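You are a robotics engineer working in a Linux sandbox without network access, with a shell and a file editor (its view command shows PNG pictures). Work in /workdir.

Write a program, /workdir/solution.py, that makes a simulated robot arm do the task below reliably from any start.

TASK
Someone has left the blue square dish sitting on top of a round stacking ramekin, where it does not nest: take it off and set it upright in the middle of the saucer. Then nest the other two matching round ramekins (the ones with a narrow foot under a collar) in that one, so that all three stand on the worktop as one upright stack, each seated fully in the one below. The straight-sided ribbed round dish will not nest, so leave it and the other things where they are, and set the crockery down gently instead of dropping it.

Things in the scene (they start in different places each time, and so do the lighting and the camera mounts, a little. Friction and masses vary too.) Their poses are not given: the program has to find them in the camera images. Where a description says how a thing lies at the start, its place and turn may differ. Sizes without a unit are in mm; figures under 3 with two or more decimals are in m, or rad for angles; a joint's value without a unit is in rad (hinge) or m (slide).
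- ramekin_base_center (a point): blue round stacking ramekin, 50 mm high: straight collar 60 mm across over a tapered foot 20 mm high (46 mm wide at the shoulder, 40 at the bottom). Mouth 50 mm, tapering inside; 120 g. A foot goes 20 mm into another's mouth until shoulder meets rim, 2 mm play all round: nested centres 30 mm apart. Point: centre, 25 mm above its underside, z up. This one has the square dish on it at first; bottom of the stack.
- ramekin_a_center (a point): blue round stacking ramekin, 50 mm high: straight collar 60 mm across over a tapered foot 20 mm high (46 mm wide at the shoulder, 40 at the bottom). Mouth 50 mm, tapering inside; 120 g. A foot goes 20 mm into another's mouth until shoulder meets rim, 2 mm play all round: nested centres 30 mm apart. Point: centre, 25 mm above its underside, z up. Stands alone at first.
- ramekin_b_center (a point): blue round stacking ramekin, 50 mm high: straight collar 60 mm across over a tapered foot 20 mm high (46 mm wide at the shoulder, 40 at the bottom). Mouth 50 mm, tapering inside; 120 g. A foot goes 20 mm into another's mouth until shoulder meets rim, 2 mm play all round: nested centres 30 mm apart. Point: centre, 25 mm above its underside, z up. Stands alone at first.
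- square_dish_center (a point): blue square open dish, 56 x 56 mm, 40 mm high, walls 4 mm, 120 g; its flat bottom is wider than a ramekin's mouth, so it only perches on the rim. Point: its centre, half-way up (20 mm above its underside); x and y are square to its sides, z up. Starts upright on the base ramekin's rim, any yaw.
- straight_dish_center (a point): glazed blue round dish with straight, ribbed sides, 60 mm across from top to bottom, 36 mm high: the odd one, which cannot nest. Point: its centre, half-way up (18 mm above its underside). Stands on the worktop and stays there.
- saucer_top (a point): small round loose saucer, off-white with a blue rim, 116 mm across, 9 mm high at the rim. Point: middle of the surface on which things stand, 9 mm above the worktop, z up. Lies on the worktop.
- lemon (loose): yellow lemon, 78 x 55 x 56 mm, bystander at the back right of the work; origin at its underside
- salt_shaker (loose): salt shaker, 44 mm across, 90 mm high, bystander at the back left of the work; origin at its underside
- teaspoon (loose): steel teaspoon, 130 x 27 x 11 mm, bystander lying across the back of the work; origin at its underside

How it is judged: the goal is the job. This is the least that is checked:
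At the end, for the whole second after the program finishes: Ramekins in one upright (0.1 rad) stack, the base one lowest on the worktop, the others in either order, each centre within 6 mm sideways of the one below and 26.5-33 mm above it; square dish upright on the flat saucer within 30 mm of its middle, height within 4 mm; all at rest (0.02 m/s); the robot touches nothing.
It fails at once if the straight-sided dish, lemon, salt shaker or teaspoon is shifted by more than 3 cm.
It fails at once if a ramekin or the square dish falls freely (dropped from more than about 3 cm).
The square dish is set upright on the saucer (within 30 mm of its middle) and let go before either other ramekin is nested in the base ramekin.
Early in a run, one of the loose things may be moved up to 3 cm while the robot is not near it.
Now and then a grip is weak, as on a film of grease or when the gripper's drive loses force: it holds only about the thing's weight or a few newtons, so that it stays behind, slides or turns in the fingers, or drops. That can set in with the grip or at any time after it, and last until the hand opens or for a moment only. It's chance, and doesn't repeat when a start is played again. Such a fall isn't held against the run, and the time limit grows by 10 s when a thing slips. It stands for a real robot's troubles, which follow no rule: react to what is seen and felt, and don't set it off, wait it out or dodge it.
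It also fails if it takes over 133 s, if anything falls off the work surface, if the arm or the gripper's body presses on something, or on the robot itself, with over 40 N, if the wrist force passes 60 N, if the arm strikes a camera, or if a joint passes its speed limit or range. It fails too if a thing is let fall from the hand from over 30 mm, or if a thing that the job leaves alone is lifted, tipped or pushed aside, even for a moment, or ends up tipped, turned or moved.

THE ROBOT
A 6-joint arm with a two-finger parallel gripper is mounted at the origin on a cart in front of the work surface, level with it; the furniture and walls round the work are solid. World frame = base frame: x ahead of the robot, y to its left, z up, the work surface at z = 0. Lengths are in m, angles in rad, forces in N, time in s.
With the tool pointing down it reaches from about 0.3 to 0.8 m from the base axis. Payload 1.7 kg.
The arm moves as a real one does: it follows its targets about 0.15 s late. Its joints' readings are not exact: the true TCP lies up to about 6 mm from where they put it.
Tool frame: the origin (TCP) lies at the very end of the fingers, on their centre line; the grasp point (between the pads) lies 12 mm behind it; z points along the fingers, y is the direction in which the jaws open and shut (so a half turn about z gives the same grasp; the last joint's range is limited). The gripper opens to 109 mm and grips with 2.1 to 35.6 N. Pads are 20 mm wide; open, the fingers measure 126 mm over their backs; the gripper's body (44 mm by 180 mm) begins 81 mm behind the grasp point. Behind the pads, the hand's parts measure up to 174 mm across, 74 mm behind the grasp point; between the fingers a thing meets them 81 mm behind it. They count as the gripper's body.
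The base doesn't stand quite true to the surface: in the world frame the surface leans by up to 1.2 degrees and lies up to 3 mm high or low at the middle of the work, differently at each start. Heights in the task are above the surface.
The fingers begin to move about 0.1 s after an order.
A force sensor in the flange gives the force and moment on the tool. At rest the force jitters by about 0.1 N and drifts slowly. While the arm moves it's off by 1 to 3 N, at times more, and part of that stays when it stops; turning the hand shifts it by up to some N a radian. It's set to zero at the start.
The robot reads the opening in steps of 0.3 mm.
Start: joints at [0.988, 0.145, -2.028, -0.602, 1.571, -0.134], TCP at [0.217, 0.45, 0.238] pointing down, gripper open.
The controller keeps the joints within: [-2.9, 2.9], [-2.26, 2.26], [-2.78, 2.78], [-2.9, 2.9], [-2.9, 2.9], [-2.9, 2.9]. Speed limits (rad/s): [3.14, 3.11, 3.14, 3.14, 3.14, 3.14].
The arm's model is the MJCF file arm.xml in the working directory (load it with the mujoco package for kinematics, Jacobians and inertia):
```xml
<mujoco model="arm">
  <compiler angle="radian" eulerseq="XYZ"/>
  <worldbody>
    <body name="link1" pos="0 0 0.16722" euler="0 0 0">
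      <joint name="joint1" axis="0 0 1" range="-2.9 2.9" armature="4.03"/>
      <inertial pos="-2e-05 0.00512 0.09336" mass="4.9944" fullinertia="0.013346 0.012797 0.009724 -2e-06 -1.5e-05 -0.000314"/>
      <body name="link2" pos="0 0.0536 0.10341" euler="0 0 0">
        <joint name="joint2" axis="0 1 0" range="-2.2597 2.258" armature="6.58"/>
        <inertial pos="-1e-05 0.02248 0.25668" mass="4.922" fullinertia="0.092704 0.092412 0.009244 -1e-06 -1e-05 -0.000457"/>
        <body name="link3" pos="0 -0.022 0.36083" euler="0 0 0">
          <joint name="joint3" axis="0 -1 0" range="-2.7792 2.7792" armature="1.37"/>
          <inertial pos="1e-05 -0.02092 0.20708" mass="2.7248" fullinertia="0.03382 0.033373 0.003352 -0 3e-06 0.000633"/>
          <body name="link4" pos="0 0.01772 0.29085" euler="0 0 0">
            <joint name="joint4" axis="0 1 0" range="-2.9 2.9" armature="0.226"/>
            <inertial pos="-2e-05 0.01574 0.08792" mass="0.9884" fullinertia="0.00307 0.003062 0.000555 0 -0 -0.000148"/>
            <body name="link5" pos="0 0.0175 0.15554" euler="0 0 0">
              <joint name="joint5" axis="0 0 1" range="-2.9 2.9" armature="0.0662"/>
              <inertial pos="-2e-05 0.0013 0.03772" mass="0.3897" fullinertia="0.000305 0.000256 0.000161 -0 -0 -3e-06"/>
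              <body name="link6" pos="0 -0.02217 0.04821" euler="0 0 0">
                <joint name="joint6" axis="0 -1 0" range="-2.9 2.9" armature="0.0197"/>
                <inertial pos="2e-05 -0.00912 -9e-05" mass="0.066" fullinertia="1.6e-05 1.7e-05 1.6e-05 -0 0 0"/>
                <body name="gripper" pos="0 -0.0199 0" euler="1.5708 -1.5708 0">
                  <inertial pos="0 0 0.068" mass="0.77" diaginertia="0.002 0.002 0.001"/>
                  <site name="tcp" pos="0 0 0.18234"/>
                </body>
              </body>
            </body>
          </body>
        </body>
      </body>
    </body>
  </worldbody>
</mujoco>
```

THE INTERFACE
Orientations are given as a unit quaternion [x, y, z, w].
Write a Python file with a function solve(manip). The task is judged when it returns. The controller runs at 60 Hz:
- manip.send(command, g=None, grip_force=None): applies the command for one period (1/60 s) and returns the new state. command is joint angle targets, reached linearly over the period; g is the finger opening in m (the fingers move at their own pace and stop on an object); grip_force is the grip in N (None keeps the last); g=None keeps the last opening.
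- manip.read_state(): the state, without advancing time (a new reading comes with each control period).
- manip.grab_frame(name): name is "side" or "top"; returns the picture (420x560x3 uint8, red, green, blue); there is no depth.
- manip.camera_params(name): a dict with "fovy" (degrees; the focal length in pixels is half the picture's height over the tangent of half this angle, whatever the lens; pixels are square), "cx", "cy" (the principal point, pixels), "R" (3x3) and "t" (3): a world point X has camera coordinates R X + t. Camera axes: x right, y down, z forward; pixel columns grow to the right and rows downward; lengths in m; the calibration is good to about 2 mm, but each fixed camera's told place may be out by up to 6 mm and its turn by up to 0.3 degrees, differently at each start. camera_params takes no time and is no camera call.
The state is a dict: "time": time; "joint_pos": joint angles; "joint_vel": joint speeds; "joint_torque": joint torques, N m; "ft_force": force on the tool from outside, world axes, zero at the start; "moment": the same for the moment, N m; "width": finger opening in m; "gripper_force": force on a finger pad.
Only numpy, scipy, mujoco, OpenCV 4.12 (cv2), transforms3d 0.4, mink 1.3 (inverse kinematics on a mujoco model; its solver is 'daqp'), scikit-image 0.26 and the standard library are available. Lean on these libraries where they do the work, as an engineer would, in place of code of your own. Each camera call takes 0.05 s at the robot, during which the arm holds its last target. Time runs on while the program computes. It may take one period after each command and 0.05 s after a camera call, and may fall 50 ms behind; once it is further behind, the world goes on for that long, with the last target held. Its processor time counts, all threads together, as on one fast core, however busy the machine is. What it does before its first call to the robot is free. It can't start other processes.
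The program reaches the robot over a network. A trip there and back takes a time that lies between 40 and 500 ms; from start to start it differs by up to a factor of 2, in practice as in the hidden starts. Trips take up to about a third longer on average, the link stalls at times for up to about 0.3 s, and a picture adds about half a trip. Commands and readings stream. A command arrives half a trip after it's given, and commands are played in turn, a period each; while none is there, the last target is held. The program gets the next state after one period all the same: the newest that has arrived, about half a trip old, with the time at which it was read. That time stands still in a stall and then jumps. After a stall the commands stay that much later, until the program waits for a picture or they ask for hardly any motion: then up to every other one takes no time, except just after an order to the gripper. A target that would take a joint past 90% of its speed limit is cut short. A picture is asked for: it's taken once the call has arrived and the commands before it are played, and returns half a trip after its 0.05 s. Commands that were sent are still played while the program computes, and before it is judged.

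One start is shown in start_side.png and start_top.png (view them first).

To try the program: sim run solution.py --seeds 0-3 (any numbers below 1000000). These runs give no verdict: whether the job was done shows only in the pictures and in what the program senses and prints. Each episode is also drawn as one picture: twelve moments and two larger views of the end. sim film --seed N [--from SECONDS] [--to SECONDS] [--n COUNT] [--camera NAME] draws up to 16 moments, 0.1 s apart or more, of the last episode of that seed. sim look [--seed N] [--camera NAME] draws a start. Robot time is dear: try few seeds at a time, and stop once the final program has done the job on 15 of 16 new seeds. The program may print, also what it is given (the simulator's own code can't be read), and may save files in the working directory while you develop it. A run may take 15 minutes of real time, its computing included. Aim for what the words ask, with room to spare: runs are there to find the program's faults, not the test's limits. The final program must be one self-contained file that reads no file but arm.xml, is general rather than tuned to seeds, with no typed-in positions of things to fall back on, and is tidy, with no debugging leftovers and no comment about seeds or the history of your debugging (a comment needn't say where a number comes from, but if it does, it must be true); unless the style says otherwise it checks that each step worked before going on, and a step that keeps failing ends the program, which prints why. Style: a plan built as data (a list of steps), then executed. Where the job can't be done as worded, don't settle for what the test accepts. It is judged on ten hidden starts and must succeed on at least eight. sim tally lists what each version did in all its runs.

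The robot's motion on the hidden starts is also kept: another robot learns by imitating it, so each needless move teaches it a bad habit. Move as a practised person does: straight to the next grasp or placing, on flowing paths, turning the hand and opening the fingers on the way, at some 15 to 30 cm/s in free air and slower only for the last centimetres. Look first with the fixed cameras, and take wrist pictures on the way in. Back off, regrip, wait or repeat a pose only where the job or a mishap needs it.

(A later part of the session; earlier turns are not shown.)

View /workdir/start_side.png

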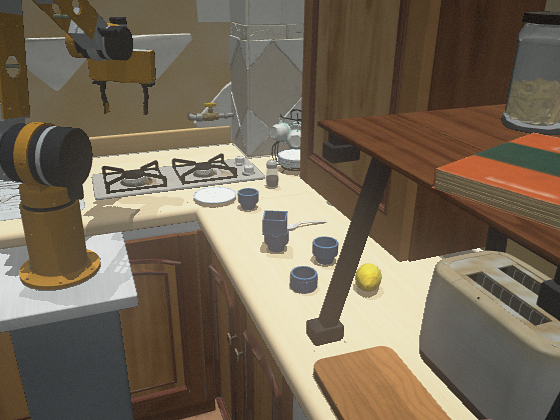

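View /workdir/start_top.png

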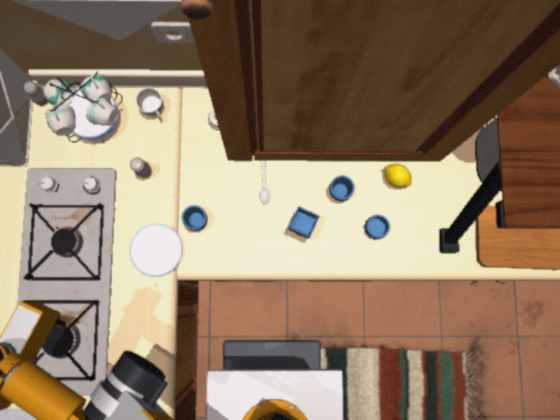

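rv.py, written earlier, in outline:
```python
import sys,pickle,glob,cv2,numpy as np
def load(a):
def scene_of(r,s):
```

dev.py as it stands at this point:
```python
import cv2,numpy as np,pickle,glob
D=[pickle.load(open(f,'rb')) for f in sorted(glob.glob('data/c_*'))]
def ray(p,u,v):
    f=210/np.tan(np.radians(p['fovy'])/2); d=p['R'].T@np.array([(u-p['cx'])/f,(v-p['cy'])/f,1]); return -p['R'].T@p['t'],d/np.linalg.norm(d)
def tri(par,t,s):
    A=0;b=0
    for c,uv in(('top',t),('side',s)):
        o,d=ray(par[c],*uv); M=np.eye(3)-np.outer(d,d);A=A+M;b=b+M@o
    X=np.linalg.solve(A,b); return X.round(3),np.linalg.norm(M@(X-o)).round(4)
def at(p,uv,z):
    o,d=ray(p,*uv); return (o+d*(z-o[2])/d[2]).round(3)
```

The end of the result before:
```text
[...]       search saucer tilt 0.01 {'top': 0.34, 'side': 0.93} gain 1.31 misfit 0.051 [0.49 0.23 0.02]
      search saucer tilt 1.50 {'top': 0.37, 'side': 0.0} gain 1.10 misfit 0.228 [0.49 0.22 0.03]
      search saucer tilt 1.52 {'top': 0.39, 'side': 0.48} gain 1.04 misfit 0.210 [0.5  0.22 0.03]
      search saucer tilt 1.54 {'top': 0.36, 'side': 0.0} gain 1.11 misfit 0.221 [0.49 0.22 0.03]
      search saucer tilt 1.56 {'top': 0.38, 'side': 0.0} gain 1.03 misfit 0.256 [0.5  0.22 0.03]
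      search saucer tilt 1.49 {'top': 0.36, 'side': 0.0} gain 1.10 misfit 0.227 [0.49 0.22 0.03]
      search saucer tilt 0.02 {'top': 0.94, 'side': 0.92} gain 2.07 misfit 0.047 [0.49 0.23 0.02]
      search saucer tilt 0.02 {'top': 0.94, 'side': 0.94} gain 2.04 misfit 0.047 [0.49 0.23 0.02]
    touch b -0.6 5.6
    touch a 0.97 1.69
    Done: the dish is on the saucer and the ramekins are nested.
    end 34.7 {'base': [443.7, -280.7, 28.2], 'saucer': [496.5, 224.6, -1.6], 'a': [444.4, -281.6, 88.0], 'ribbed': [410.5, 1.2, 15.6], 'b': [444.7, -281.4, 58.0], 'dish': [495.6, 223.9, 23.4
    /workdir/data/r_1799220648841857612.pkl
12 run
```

```bash
cd /workdir; python - <<'E'
from rv import *
K=Kinematics()
for k,t0,t1 in (('0343531184319',12.2,13.4),('0317920124989',13,17),('0468900915340',6.5,10),('0638311615474',14,17.7)):
    r=load(k);print(k,' '.join('%.1f:%.0f/%.0f/z%.0f'%(s['time'],s['width']*1e3,s['gripper_force'],K.hand(s['joint_pos']).pos[2]*1e3) for q,g,s in r['log'][::9] if t0<s['time']<t1))
for f in sorted(glob.glob('data/r_*'))[-12:]:
    r=pickle.load(open(f,'rb'));o=[]
    for i,a,b in r['ev']:
        if b['things'].get('dish',(0,0))[1]=='saucer' and len(o)<5:
            n,im,st=r['frames'][i];sc=scene_of(r,b);p=Picture(im);cam=sc.cameras[n];c=SQUARE.parts[0]
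            face=cam.project(sc.centre('dish')+c[c[:,2]>0]@sc.turn('dish').T,sc.belief.part(n));m=cv2.erode(silhouette([face],p.size)*np.uint8(p.blue.inside),np.ones((3,3),np.uint8))>0
            o.append('%s %d %.1f'%(n,m.sum(),p.planes[2][m].std() if m.any() else 0))
    print(o)
E
python rv.py 0648841857612 side
```

View /workdir/m1.png

```text
0343531184319 12.3:58/15/z25 12.5:56/5/z25 12.6:56/5/z25 12.8:56/5/z25 12.9:56/5/z28 13.1:56/5/z46 13.2:22/0/z65 13.4:1/0/z71
0317920124989 13.1:56/15/z27 13.3:56/7/z27 13.5:56/7/z26 13.6:56/7/z26 13.7:56/7/z27 13.9:56/15/z42 14.1:56/15/z63 14.2:56/15/z77 14.3:56/15/z89 14.5:56/15/z96 14.7:56/15/z98 14.8:56/15/z97 14.9:56/15/z99 15.1:56/15/z99 15.2:56/15/z99 15.4:56/15/z98 16.0:56/15/z94 16.2:56/15/z94 16.4:56/15/z94 16.5:56/15/z94 16.6:56/15/z93 16.8:56/15/z90 16.9:56/15/z84
0468900915340 6.6:56/15/z68 6.8:56/8/z68 6.9:56/3/z68 7.1:56/3/z68 7.2:56/3/z69 7.4:56/15/z78 7.5:56/15/z90 7.7:56/15/z90 7.8:56/15/z85 8.0:56/15/z68 8.6:56/15/z52 8.8:56/15/z51 8.9:56/15/z51 9.1:56/15/z51 9.2:56/15/z51 9.4:56/15/z46 9.5:56/15/z36 9.6:56/15/z31 9.8:56/15/z30
0638311615474 14.1:88/0/z70 14.2:88/0/z71 14.4:88/0/z72 14.5:88/0/z72 14.7:88/0/z73 14.8:88/0/z69 15.0:88/0/z53 15.8:58/15/z29 15.9:58/15/z29 16.1:58/15/z29 16.2:58/15/z29 16.4:58/15/z29 16.5:58/15/z43 16.7:58/15/z67 16.8:58/15/z88 16.9:58/15/z98 17.1:58/15/z103
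['top 0 0.0', 'side 32 10.5', 'top 449 29.0', 'side 71 30.1', 'side 71 26.2']
['top 0 0.0', 'side 141 15.0', 'top 433 40.6', 'side 168 20.7', 'side 153 21.3']
['top 0 0.0', 'side 177 10.5', 'top 425 48.4', 'side 184 10.6', 'side 181 9.3']
['top 2 0.5', 'side 79 11.4', 'top 413 48.7', 'top 357 50.7', 'top 412 48.9']
['top 0 0.0', 'side 195 7.0', 'top 431 22.6', 'side 203 9.1', 'side 203 9.0']
['top 75 10.9', 'side 73 4.9', 'top 420 28.1', 'side 78 3.8', 'side 73 3.8']
['top 0 0.0', 'side 272 9.2', 'top 415 34.9', 'side 280 19.2', 'side 282 20.7']
['top 11 9.3', 'side 56 2.7', 'top 463 47.1', 'side 93 17.2', 'side 92 16.4']
['top 35 4.2', 'side 95 4.7', 'top 425 42.2', 'side 96 11.5', 'side 97 13.4']
['top 11 7.7', 'side 127 3.7', 'top 415 25.4', 'side 124 4.0', 'side 124 3.9']
['top 2 8.0', 'side 37 8.0', 'top 463 41.2', 'side 84 17.3', 'side 83 17.2']
['top 38 2.2', 'side 86 3.0', 'top 395 36.2', 'side 85 8.1', 'top 397 36.3']
```

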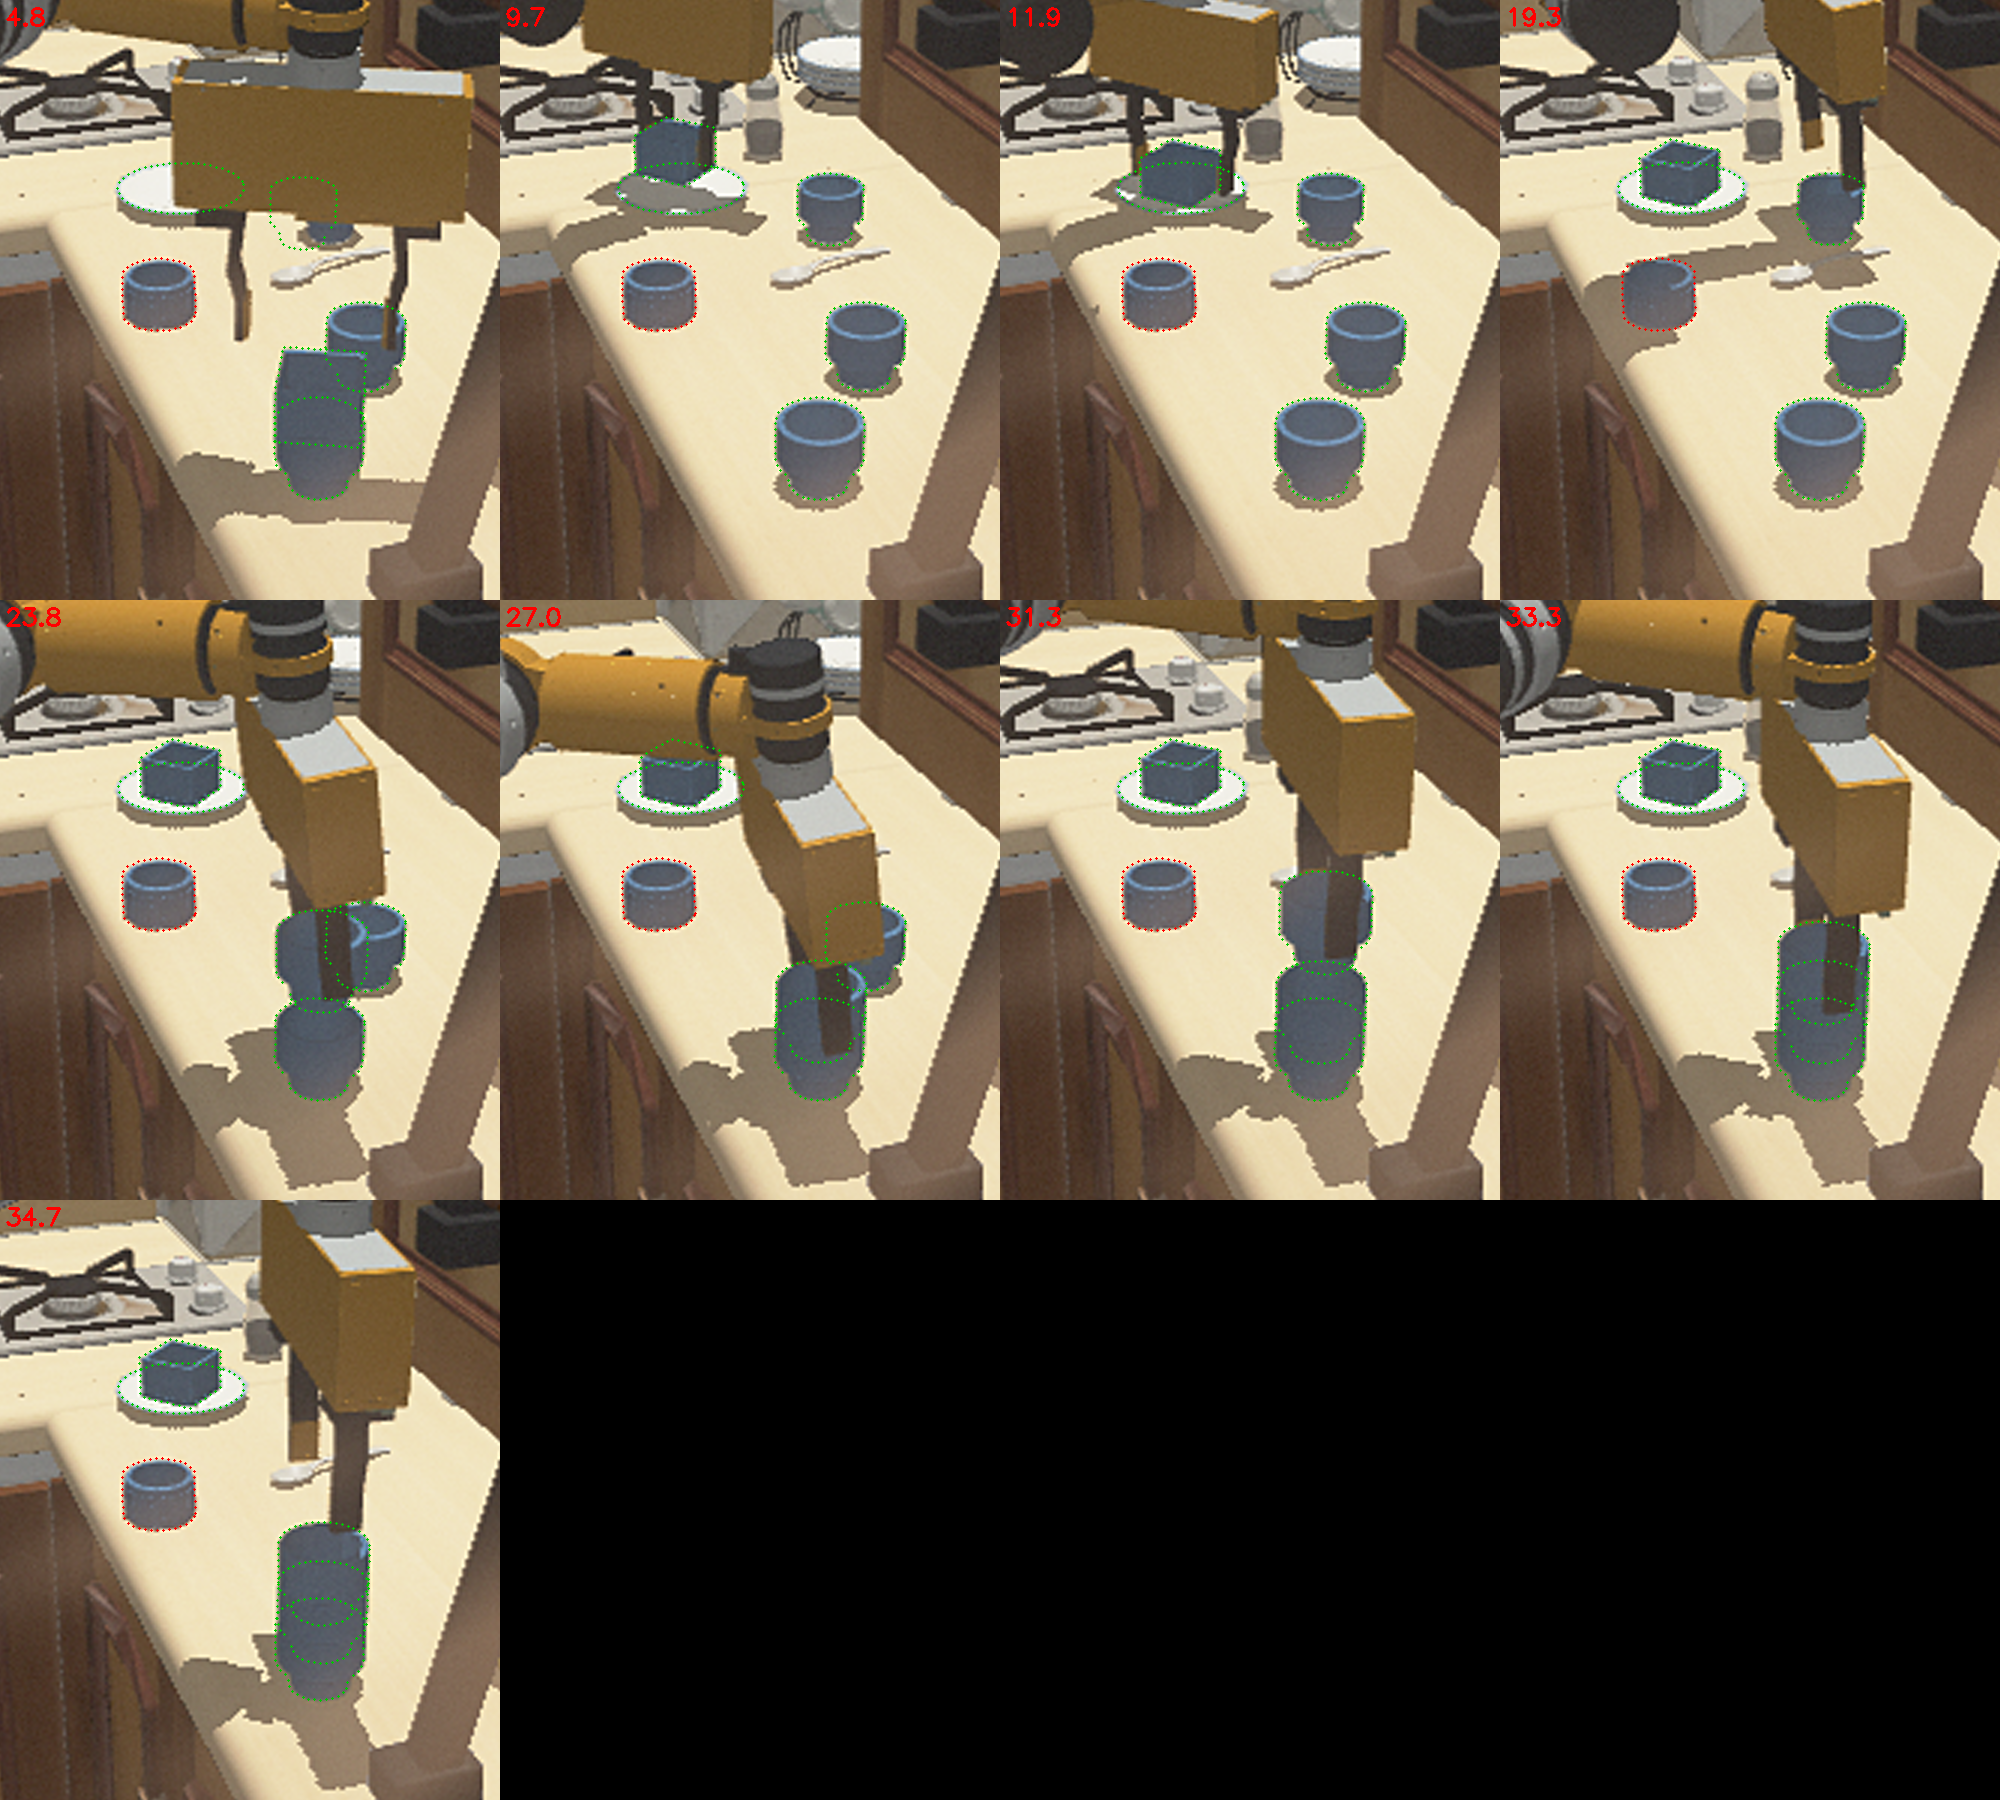

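```bash
cd /workdir; mkdir -p looks; time (for s in $(seq 1000 1079); do sim look --seed $s --camera top >/dev/null; mv pics/look_$s*.png looks/top_$s.png; done); ls looks | wc -l; cat > tl.py <<'E'
from rv import *
from dev import D
cam=Camera(D[0]['par']['top']);bad=[];A=[];X=[]
for f in sorted(glob.glob('looks/top_*')):
    rgb=cv2.imread(f)[...,::-1].copy();p=Picture(rgb);area=np.zeros((420,560),np.uint8);area[140:305,115:465]=1
    P=blobs(cv2.morphologyEx(p.blue.inside*area,cv2.MORPH_CLOSE,np.ones((3,3))),100);a=[int(cv2.contourArea(c)) for c in P]
    mid=np.r_[WORK_MIDDLE,.0045];s=fit_rim(p.rims()*area,cam.project(mid+SAUCER.parts[0]),(170,70)).share
    if len(a)!=4 or a[0]<1.1*a[1] or a[3]<370 or s<.75: print(f,a,s);bad.append(np.hstack([rgb[140:305,100:480,::-1],np.uint8(np.dstack([p.blue.inside*255,p.blue.clear*150,p.rims()*12]))[140:305,100:480]]))
    else: A.append(a)
print(np.min(A,0),np.max(A,0))
if bad: cv2.imwrite('m1.png',cv2.resize(np.vstack(bad[:6]),None,fx=2,fy=2))
E
python tl.py
```

```text
0
mv: cannot stat 'pics/look_1000*.png': No such file or directory
mv: cannot stat 'pics/look_1001*.png': No such file or directory
mv: cannot stat 'pics/look_1002*.png': No such file or directory
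mv: cannot stat 'pics/look_1003*.png': No such file or directory
mv: cannot stat 'pics/look_1004*.png': No such file or directory
mv: cannot stat 'pics/look_1005*.png': No such file or directory
mv: cannot stat 'pics/look_1006*.png': No such file or directory
mv: cannot stat 'pics/look_1007*.png': No such file or directory
mv: cannot stat 'pics/look_1008*.png': No such file or directory
mv: cannot stat 'pics/look_1009*.png': No such file or directory
mv: cannot stat 'pics/look_1010*.png': No such file or directory
mv: cannot stat 'pics/look_1011*.png': No such file or directory
mv: cannot stat 'pics/look_1012*.png': No such file or directory
mv: cannot stat 'pics/look_1013*.png': No such file or directory
mv: cannot stat 'pics/look_1014*.png': No such file or directory
mv: cannot stat 'pics/look_1015*.png': No such file or directory
mv: cannot stat 'pics/look_1016*.png': No such file or directory
mv: cannot stat 'pics/look_1017*.png': No such file or directory
mv: cannot stat 'pics/look_1018*.png': No such file or directory
mv: cannot stat 'pics/look_1019*.png': No such file or directory
mv: cannot stat 'pics/look_1020*.png': No such file or directory
mv: cannot stat 'pics/look_1021*.png': No such file or directory
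mv: cannot stat 'pics/look_1022*.png': No such file or directory
mv: cannot stat 'pics/look_1023*.png': No such file or directory
mv: cannot stat 'pics/look_1024*.png': No such file or directory
mv: cannot stat 'pics/look_1025*.png': No such file or directory
mv: cannot stat 'pics/look_1026*.png': No such file or directory
mv: cannot stat 'pics/look_1027*.png': No such file or directory
mv: cannot stat 'pics/look_1028*.png': No such file or directory
mv: cannot stat 'pics/look_1029*.png': No such file or directory
mv: cannot stat 'pics/look_1030*.png': No such file or directory
mv: cannot stat 'pics/look_1031*.png': No such file or directory
mv: cannot stat 'pics/look_1032*.png': No such file or directory
mv: cannot stat 'pics/look_1033*.png': No such file or directory
mv: cannot stat 'pics/look_1034*.png': No such file or directory
mv: cannot stat 'pics/look_1035*.png': No such file or directory
mv: cannot stat 'pics/look_1036*.png': No such file or directory
mv: cannot stat 'pics/look_1037*.png': No such file or directory
mv: cannot stat 'pics/look_1038*.png': No such file or directory
mv: cannot stat 'pics/look_1039*.png': No such file or directory
mv: cannot stat 'pics/look_1040*.png': No such file or directory
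mv: cannot stat 'pics/look_1041*.png': No such file or directory
mv: cannot stat 'pics/look_1042*.png': No such file or directory
mv: cannot stat 'pics/look_1043*.png': No such file or directory
mv: cannot stat 'pics/look_1044*.png': No such file or directory
mv: cannot stat 'pics/look_1045*.png': No such file or directory
mv: cannot stat 'pics/look_1046*.png': No such file or directory
mv: cannot stat 'pics/look_1047*.png': No such file or directory
mv: cannot stat 'pics/look_1048*.png': No such file or directory
mv: cannot stat 'pics/look_1049*.png': No such file or directory
mv: cannot stat 'pics/look_1050*.png': No such file or directory
mv: cannot stat 'pics/look_1051*.png': No such file or directory
mv: cannot stat 'pics/look_1052*.png': No such file or directory
mv: cannot stat 'pics/look_1053*.png': No such file or directory
mv: cannot stat 'pics/look_1054*.png': No such file or directory
mv: cannot stat 'pics/look_1055*.png': No such file or directory
mv: cannot stat 'pics/look_1056*.png': No such file or directory
mv: cannot stat 'pics/look_1057*.png': No such file or directory
mv: cannot stat 'pics/look_1058*.png': No such file or directory
mv: cannot stat 'pics/look_1059*.png': No such file or directory
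mv: cannot stat 'pics/look_1060*.png': No such file or directory
mv: cannot stat 'pics/look_1061*.png': No such file or directory
mv: cannot stat 'pics/look_1062*.png': No such file or directory
mv: cannot stat 'pics/look_1063*.png': No such file or directory
mv: cannot stat 'pics/look_1064*.png': No such file or directory
mv: cannot stat 'pics/look_1065*.png': No such file or directory
mv: cannot stat 'pics/look_1066*.png': No such file or directory
mv: cannot stat 'pics/look_1067*.png': No such file or directory
mv: cannot stat 'pics/look_1068*.png': No such file or directory
mv: cannot stat 'pics/look_1069*.png': No such file or directory
mv: cannot stat 'pics/look_1070*.png': No such file or directory
mv: cannot stat 'pics/look_1071*.png': No such file or directory
mv: cannot stat 'pics/look_1072*.png': No such file or directory
mv: cannot stat 'pics/look_1073*.png': No such file or directory
mv: cannot stat 'pics/look_1074*.png': No such file or directory
mv: cannot stat 'pics/look_1075*.png': No such file or directory
mv: cannot stat 'pics/look_1076*.png': No such file or directory
mv: cannot stat 'pics/look_1077*.png': No such file or directory
mv: cannot stat 'pics/look_1078*.png': No such file or directory
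mv: cannot stat 'pics/look_1079*.png': No such file or directory

real	7m57.402s
user	0m4.965s
sys	0m1.481s
Traceback (most recent call last):
  File "/workdir/tl.py", line 10, in <module>
    print(np.min(A,0),np.max(A,0))
          ~~~~~~^^^^^
ValueError: zero-size array to reduction operation minimum which has no identity
```

```bash
cd /workdir; ls pics | grep -v film | head -12; ls pics | grep -c 10[0-7][0-9]; for f in pics/look*10[0-7][0-9]*; do n=$(echo $f | grep -o '10[0-7][0-9]'); mv $f looks/top_$n.png; done; python tl.py
```

```text
look_1.png
look_10.png
look_11.png
look_12.png
look_13.png
look_14.png
look_15.png
look_16.png
look_17.png
look_18.png
look_19.png
look_2.png
0
mv: cannot stat 'pics/look*10[0-7][0-9]*': No such file or directory
Traceback (most recent call last):
  File "/workdir/tl.py", line 10, in <module>
    print(np.min(A,0),np.max(A,0))
          ~~~~~~^^^^^
ValueError: zero-size array to reduction operation minimum which has no identity
```

```bash
cd /workdir; for i in $(seq 7 86); do mv pics/look_$i.png looks/top_$((993+i)).png; done; python tl.py
```

```text
looks/top_1006.png [554, 430, 416, 406] 0.6666666666666666
looks/top_1009.png [554, 390, 386, 383] 0.6458333333333334
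looks/top_1016.png [625, 453, 436, 401] 0.7083333333333334
looks/top_1022.png [518, 409, 404, 374] 0.6666666666666666
looks/top_1030.png [604, 431, 420, 254] 1.0
looks/top_1031.png [312, 307, 198] 1.0
looks/top_1043.png [588, 410, 409, 368] 1.0
looks/top_1045.png [554, 426, 425, 408] 0.7291666666666666
looks/top_1074.png [538, 418, 411, 395] 0.625
looks/top_1075.png [568, 459, 451, 398] 0.6875
looks/top_1077.png [497, 404, 395, 260] 1.0
[490 394 392 371] [660 480 467 429]
```

```bash
cd /workdir; cat > sh.py <<'E'
from rv import *
T=[]
for s in sys.argv[1:]:
    rgb=cv2.imread(f'looks/top_{s}.png')[...,::-1].copy();p=Picture(rgb)
    T.append(np.hstack([rgb[140:305,100:480,::-1],np.uint8(np.dstack([p.blue.inside*255,p.blue.clear*150,p.rims()*12]))[140:305,100:480]]))
cv2.imwrite('m1.png',cv2.resize(np.vstack(T),None,fx=2.4,fy=2.4))
E
python sh.py 1030 1031 1077 1074
```

View /workdir/m1.png

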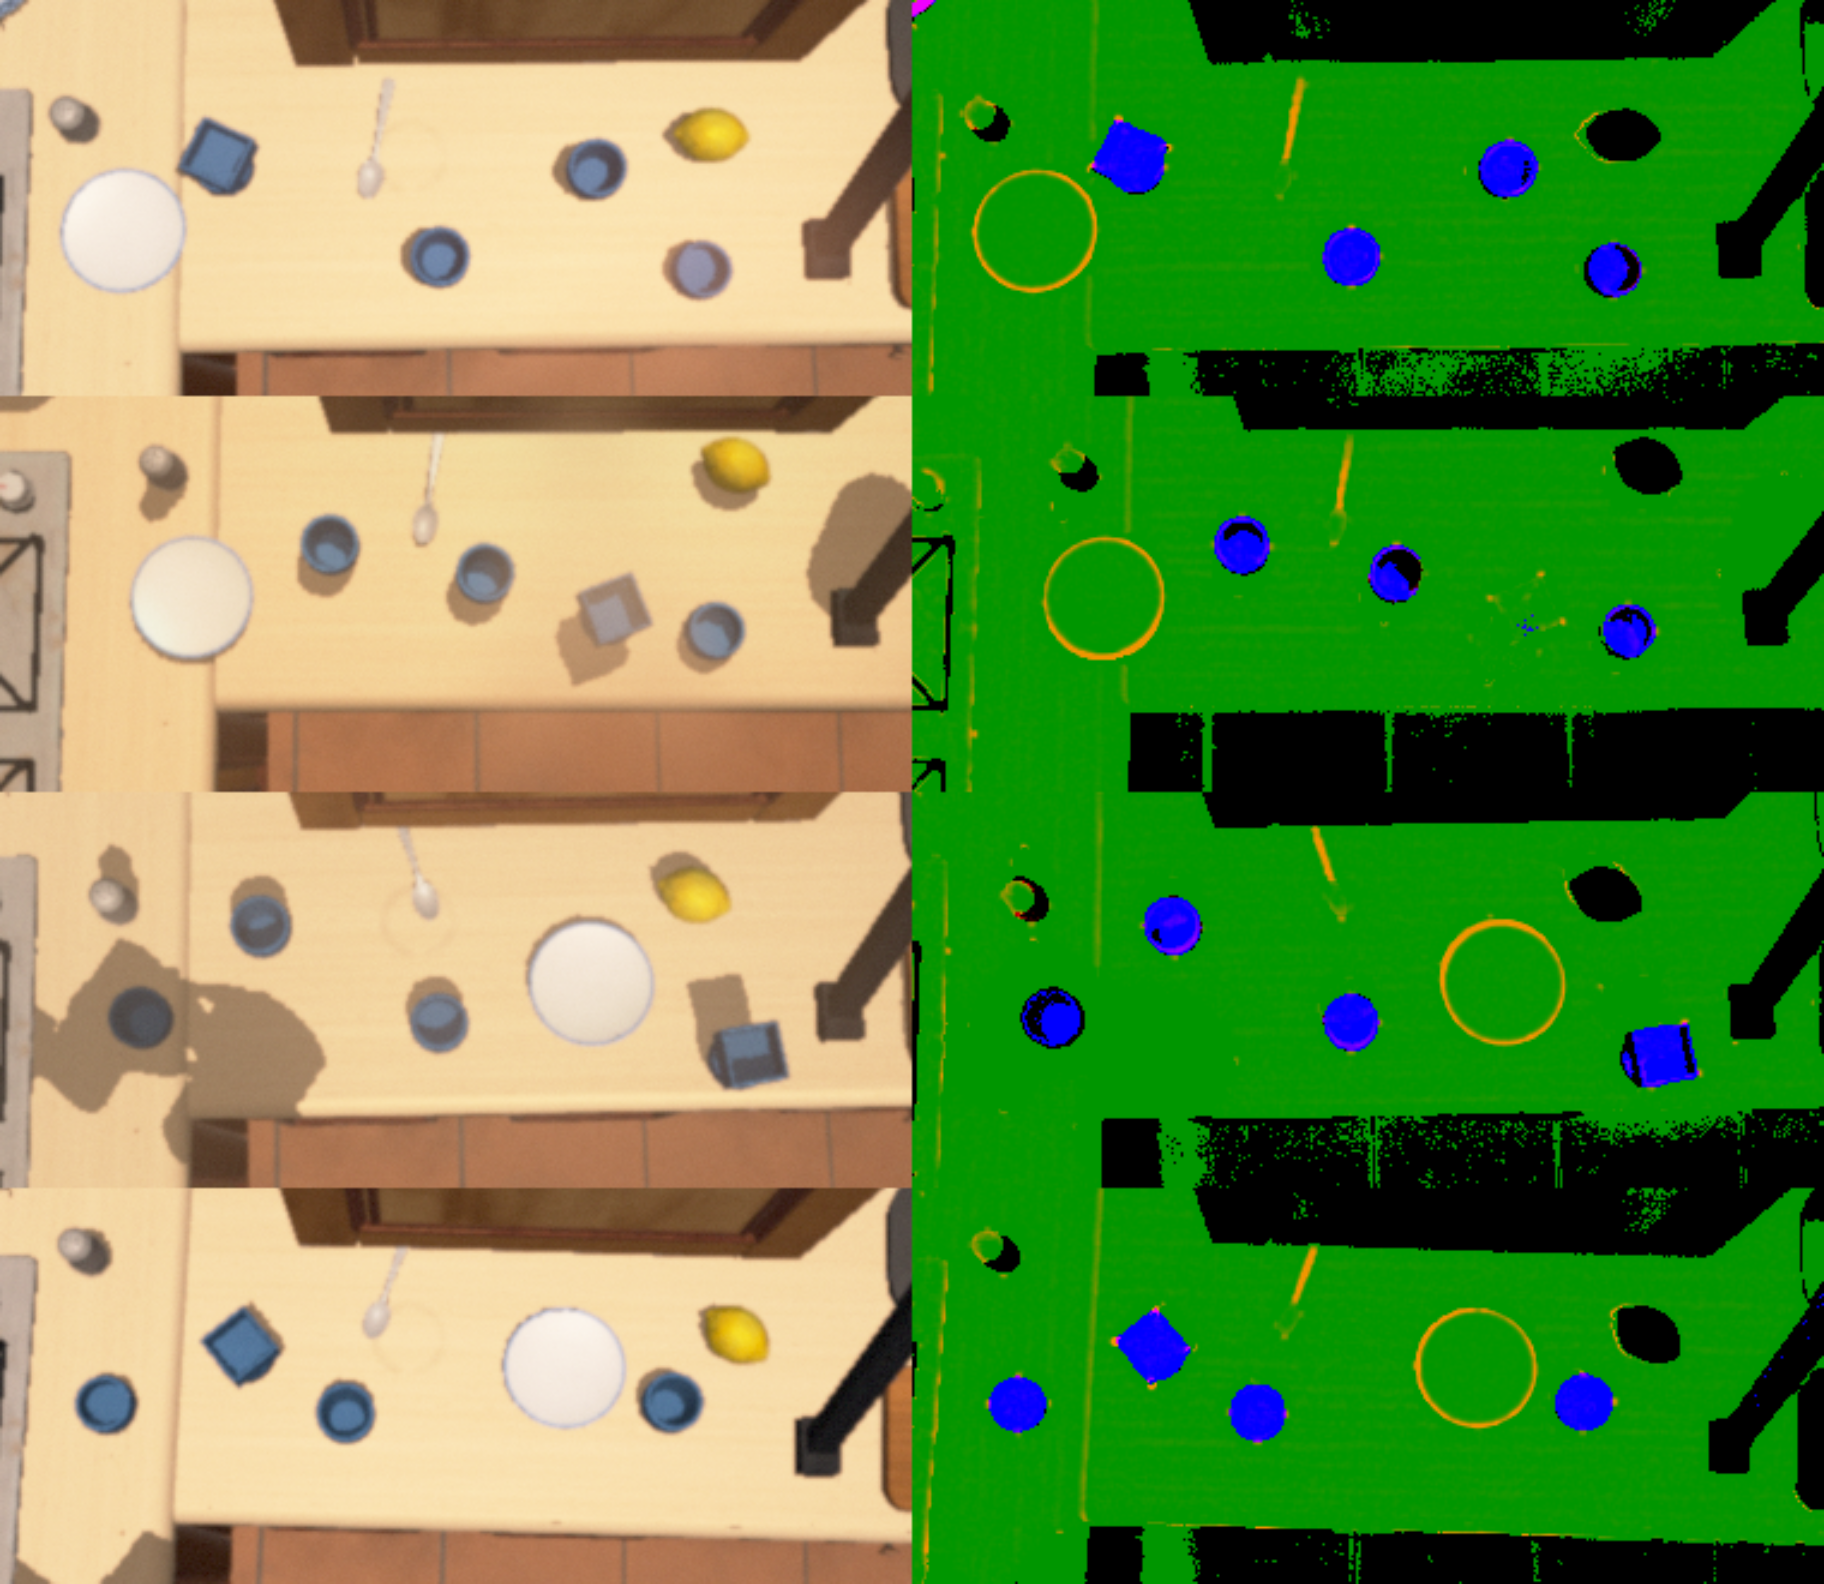

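```bash
cd /workdir; cat > tc.py <<'E'
from rv import *
S=[]
def feats(rgb):
    R,G,B=[np.float32(p) for p in cv2.split(rgb)]
    lit=rgb[200:290:3,200:420:3].reshape(-1,3).astype(float);lit=lit[lit[:,0]>=np.percentile(lit[:,0],60)];k=np.median(lit/lit[:,:1],0)
    dark=cv2.erode(cv2.blur(np.uint8(R),(3,3)),np.ones((41,41),np.uint8));v=np.float32(cv2.blur(dark.clip(35,150)-35,(15,15)))
    return np.dstack([R,G,B,v]),k
files=sorted(glob.glob('data/r_*'));files=files[1:10]+files[-12:]
for f in files:
    r=pickle.load(open(f,'rb'))
    for i,a,b in r['ev'][::2]+r['ev'][1:2]:
        n,im,st=r['frames'][i];sc=scene_of(r,b);F,k=feats(im)
        cov=silhouette(sc.hulls(n,sc.blue_things()),(420,560));near=cv2.dilate(cov,np.ones((41,41),np.uint8))
        if st['time']<7: continue
        S.append(('neg',F[(near>0)&(cv2.dilate(cov,np.ones((7,7),np.uint8))==0)],k,f+n))
from dev import D
for d in D+[{'par':r['par'],'im':{n:[im] for n,im,_ in r['frames'][:2]}} for r in map(lambda f:pickle.load(open(f,'rb')),files)]:
    cams={c:Camera(d['par'][c]) for c in('top','side')};sc=survey(cams,{c:Picture(d['im'][c][0]) for c in cams},None)
    for n in cams:
        F,k=feats(d['im'][n][0])
        for t in sc.blue_things(): S.append(('pos',F[cv2.erode(silhouette(sc.hulls(n,[t]),(420,560)),np.ones((3,3),np.uint8))>0],k,n+t))
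for s,(u,v) in ((1030,(391,252)),(1031,(356,229)),(1031,(301,214)),(1077,(158,234))):
    F,k=feats(cv2.imread(f'looks/top_{s}.png')[...,::-1].copy());m=np.zeros((420,560),np.uint8);cv2.circle(m,(u,v),10,1,-1);S.append(('hard',F[m>0],k,str(s)));print(k,np.percentile(F[m>0],[10,50,90],axis=0).tolist())
pickle.dump(S,open('S.pkl','wb'))
E
python tc.py; cat > tc2.py <<'E'
import pickle,numpy as np
np.set_printoptions(precision=2,suppress=True,linewidth=200)
S=pickle.load(open('S.pkl','rb'))
def ev(rule,name):
    o={t:np.array([rule(*F.T,k).mean() for a,F,k,_ in S if a==t]) for t in('pos','neg','hard')}
    print(name,'pos',np.percentile(o['pos'],[1,5,25]),'neg%',100*np.percentile(o['neg'],[50,90,100]),'hard',o['hard'])
def old(R,G,B,v,k):
    v=v.clip(0,80);r,g,b=R-v,G-.8*v,B-.6*v;return (b-r>.07*(b+r)+6)&(b>.9*g)&(R<165)
ev(old,'old')
for c in(0.5,.7,.9,1.1):
 for t1 in (0,.08,.16):
  for t0 in(4,8,12):
    ev(lambda R,G,B,v,k:((B-k[2]*R)>t0+(c*(1-k[2])+t1)*(R-v))&(R<175),(c,t1,t0))
E
python tc2.py
```

```text
[1.   0.9  0.71] [[132.0, 104.0, 100.0, 94.0], [148.0, 144.0, 164.0, 94.0], [154.0, 149.0, 171.40000000000003, 94.0]]
[1.   0.87 0.63] [[158.0, 130.0, 109.0, 110.0], [164.0, 149.0, 146.0, 115.0], [168.0, 155.0, 153.0, 115.0]]
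[1.   0.87 0.63] [[105.0, 94.0, 85.0, 66.0], [120.0, 109.0, 106.0, 66.0], [133.0, 142.0, 158.0, 66.0]]
[1.   0.88 0.67] [[78.0, 73.0, 71.0, 42.0], [82.0, 80.0, 83.0, 42.0], [85.0, 85.0, 90.0, 42.0]]
old pos [0.76 0.9  0.96] neg% [0.07 0.85 1.83] hard [0.78 0.03 0.57 0.66]
(0.5, 0, 4) pos [0.89 0.94 0.98] neg% [ 2.38 13.49 19.44] hard [0.87 0.73 0.91 1.  ]
(0.5, 0, 8) pos [0.81 0.93 0.98] neg% [ 0.92  5.98 10.64] hard [0.84 0.68 0.84 1.  ]
(0.5, 0, 12) pos [0.76 0.92 0.97] neg% [0.26 1.83 3.54] hard [0.82 0.65 0.75 0.94]
(0.5, 0.08, 4) pos [0.83 0.93 0.97] neg% [ 0.74  7.95 11.62] hard [0.84 0.68 0.85 1.  ]
(0.5, 0.08, 8) pos [0.76 0.91 0.97] neg% [0.23 2.09 4.22] hard [0.82 0.65 0.77 0.99]
(0.5, 0.08, 12) pos [0.72 0.86 0.96] neg% [0.15 0.84 1.92] hard [0.79 0.62 0.67 0.7 ]
(0.5, 0.16, 4) pos [0.77 0.91 0.97] neg% [0.18 3.47 5.48] hard [0.82 0.65 0.78 1.  ]
(0.5, 0.16, 8) pos [0.72 0.87 0.95] neg% [0.11 1.09 1.89] hard [0.8  0.62 0.68 0.79]
(0.5, 0.16, 12) pos [0.63 0.76 0.93] neg% [0.1  0.62 1.87] hard [0.78 0.6  0.58 0.58]
(0.7, 0, 4) pos [0.86 0.94 0.98] neg% [ 1.66 10.82 15.95] hard [0.85 0.68 0.85 1.  ]
(0.7, 0, 8) pos [0.79 0.92 0.97] neg% [0.46 3.69 7.01] hard [0.82 0.65 0.77 0.99]
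(0.7, 0, 12) pos [0.74 0.89 0.96] neg% [0.2  1.18 2.09] hard [0.8  0.62 0.68 0.71]
(0.7, 0.08, 4) pos [0.8  0.92 0.97] neg% [0.31 5.91 9.19] hard [0.83 0.65 0.79 1.  ]
(0.7, 0.08, 8) pos [0.74 0.9  0.96] neg% [0.17 1.57 2.54] hard [0.81 0.62 0.68 0.79]
(0.7, 0.08, 12) pos [0.68 0.83 0.95] neg% [0.11 0.73 1.89] hard [0.78 0.6  0.58 0.58]
(0.7, 0.16, 4) pos [0.74 0.9  0.96] neg% [0.14 2.38 3.67] hard [0.81 0.63 0.69 0.88]
(0.7, 0.16, 8) pos [0.68 0.83 0.95] neg% [0.1  0.8  1.88] hard [0.78 0.6  0.59 0.6 ]
(0.7, 0.16, 12) pos [0.51 0.71 0.92] neg% [0.08 0.55 1.83] hard [0.76 0.59 0.54 0.51]
(0.9, 0, 4) pos [0.83 0.93 0.98] neg% [ 0.92  8.07 11.68] hard [0.83 0.65 0.79 1.  ]
(0.9, 0, 8) pos [0.75 0.91 0.97] neg% [0.23 2.2  4.29] hard [0.81 0.63 0.7  0.88]
(0.9, 0, 12) pos [0.72 0.86 0.95] neg% [0.17 0.94 1.9 ] hard [0.78 0.6  0.6  0.6 ]
(0.9, 0.08, 4) pos [0.76 0.91 0.97] neg% [0.2  3.72 5.93] hard [0.81 0.63 0.71 0.95]
(0.9, 0.08, 8) pos [0.72 0.87 0.96] neg% [0.11 1.16 1.88] hard [0.79 0.6  0.61 0.64]
(0.9, 0.08, 12) pos [0.63 0.75 0.94] neg% [0.1  0.63 1.86] hard [0.76 0.59 0.54 0.53]
(0.9, 0.16, 4) pos [0.72 0.88 0.96] neg% [0.09 1.77 2.88] hard [0.79 0.6  0.62 0.68]
(0.9, 0.16, 8) pos [0.64 0.76 0.94] neg% [0.09 0.71 1.83] hard [0.76 0.59 0.55 0.54]
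(0.9, 0.16, 12) pos [0.39 0.62 0.9 ] neg% [0.07 0.51 1.8 ] hard [0.73 0.56 0.5  0.37]
(1.1, 0, 4) pos [0.79 0.92 0.97] neg% [0.4  6.   9.31] hard [0.82 0.63 0.72 0.95]
(1.1, 0, 8) pos [0.73 0.89 0.96] neg% [0.19 1.57 3.18] hard [0.79 0.6  0.62 0.64]
(1.1, 0, 12) pos [0.69 0.82 0.95] neg% [0.11 0.73 1.86] hard [0.77 0.59 0.54 0.53]
(1.1, 0.08, 4) pos [0.73 0.89 0.96] neg% [0.15 2.46 4.3 ] hard [0.8  0.6  0.62 0.72]
(1.1, 0.08, 8) pos [0.69 0.82 0.95] neg% [0.09 0.83 1.85] hard [0.77 0.59 0.55 0.56]
(1.1, 0.08, 12) pos [0.51 0.7  0.92] neg% [0.08 0.55 1.82] hard [0.74 0.56 0.5  0.42]
(1.1, 0.16, 4) pos [0.68 0.83 0.95] neg% [0.08 1.38 2.31] hard [0.77 0.59 0.56 0.58]
(1.1, 0.16, 8) pos [0.56 0.72 0.92] neg% [0.07 0.58 1.8 ] hard [0.74 0.56 0.5  0.45]
(1.1, 0.16, 12) pos [0.21 0.53 0.89] neg% [0.05 0.4  1.75] hard [0.71 0.51 0.45 0.14]
```

```bash
cd /workdir; cat >> tc2.py <<'E'
print()
for c in(0.3,0.5,.7):
 for w in (150,200,300):
  for t0 in(14,17,20):
    ev(lambda R,G,B,v,k:((B-k[2]*R)>(t0+c*(1-k[2])*(R-v))*(1-v/w))&(R<175),(c,w,t0))
E
python tc2.py | tail -27; python - <<'E'
import pickle,numpy as np
S=pickle.load(open('/workdir/S.pkl','rb'));print(np.percentile([k[2] for _,_,k,_ in S],[0,10,50,90,100]))
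E
```

```text
(0.3, 150, 14) pos [0.82 0.93 0.98] neg% [0.48 2.37 3.88] hard [0.9  0.96 0.98 1.  ]
(0.3, 150, 17) pos [0.8  0.92 0.97] neg% [0.3  1.24 2.23] hard [0.89 0.95 0.93 1.  ]
(0.3, 150, 20) pos [0.79 0.91 0.97] neg% [0.22 0.94 2.07] hard [0.87 0.95 0.89 0.98]
(0.3, 200, 14) pos [0.8  0.93 0.97] neg% [0.47 2.26 3.85] hard [0.87 0.92 0.91 1.  ]
(0.3, 200, 17) pos [0.79 0.92 0.97] neg% [0.27 1.22 2.2 ] hard [0.85 0.88 0.87 0.99]
(0.3, 200, 20) pos [0.77 0.9  0.96] neg% [0.19 0.93 2.06] hard [0.85 0.8  0.83 0.91]
(0.3, 300, 14) pos [0.79 0.92 0.97] neg% [0.42 2.16 3.83] hard [0.85 0.75 0.87 1.  ]
(0.3, 300, 17) pos [0.76 0.91 0.97] neg% [0.27 1.17 2.18] hard [0.84 0.69 0.82 0.96]
(0.3, 300, 20) pos [0.74 0.89 0.96] neg% [0.18 0.91 2.04] hard [0.82 0.68 0.76 0.76]
(0.5, 150, 14) pos [0.8  0.92 0.97] neg% [0.27 1.22 2.14] hard [0.89 0.95 0.91 1.  ]
(0.5, 150, 17) pos [0.79 0.91 0.97] neg% [0.19 0.9  1.98] hard [0.87 0.95 0.88 0.99]
(0.5, 150, 20) pos [0.78 0.9  0.96] neg% [0.16 0.79 1.96] hard [0.87 0.94 0.85 0.89]
(0.5, 200, 14) pos [0.79 0.92 0.97] neg% [0.24 1.19 2.04] hard [0.86 0.87 0.86 1.  ]
(0.5, 200, 17) pos [0.77 0.91 0.96] neg% [0.19 0.88 1.97] hard [0.85 0.79 0.82 0.94]
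(0.5, 200, 20) pos [0.75 0.89 0.96] neg% [0.15 0.75 1.95] hard [0.84 0.73 0.78 0.73]
(0.5, 300, 14) pos [0.77 0.92 0.97] neg% [0.23 1.18 2.02] hard [0.84 0.69 0.82 0.97]
(0.5, 300, 17) pos [0.75 0.91 0.96] neg% [0.17 0.85 1.97] hard [0.82 0.68 0.76 0.79]
(0.5, 300, 20) pos [0.73 0.85 0.95] neg% [0.15 0.75 1.95] hard [0.82 0.67 0.72 0.63]
(0.7, 150, 14) pos [0.79 0.92 0.97] neg% [0.21 0.99 1.98] hard [0.88 0.95 0.87 0.99]
(0.7, 150, 17) pos [0.78 0.9  0.96] neg% [0.16 0.77 1.94] hard [0.87 0.94 0.85 0.93]
(0.7, 150, 20) pos [0.76 0.89 0.96] neg% [0.14 0.69 1.9 ] hard [0.86 0.93 0.81 0.74]
(0.7, 200, 14) pos [0.77 0.91 0.97] neg% [0.19 0.97 1.94] hard [0.85 0.76 0.82 0.95]
(0.7, 200, 17) pos [0.76 0.9  0.96] neg% [0.14 0.75 1.92] hard [0.84 0.72 0.78 0.77]
(0.7, 200, 20) pos [0.73 0.87 0.95] neg% [0.14 0.69 1.9 ] hard [0.83 0.69 0.74 0.62]
(0.7, 300, 14) pos [0.75 0.91 0.96] neg% [0.18 0.96 1.93] hard [0.83 0.68 0.76 0.84]
(0.7, 300, 17) pos [0.73 0.88 0.96] neg% [0.14 0.75 1.92] hard [0.82 0.66 0.72 0.64]
(0.7, 300, 20) pos [0.7  0.82 0.94] neg% [0.12 0.67 1.89] hard [0.81 0.65 0.66 0.56]
[0.63114754 0.72690763 0.81512605 0.91133374 0.97890295]
```

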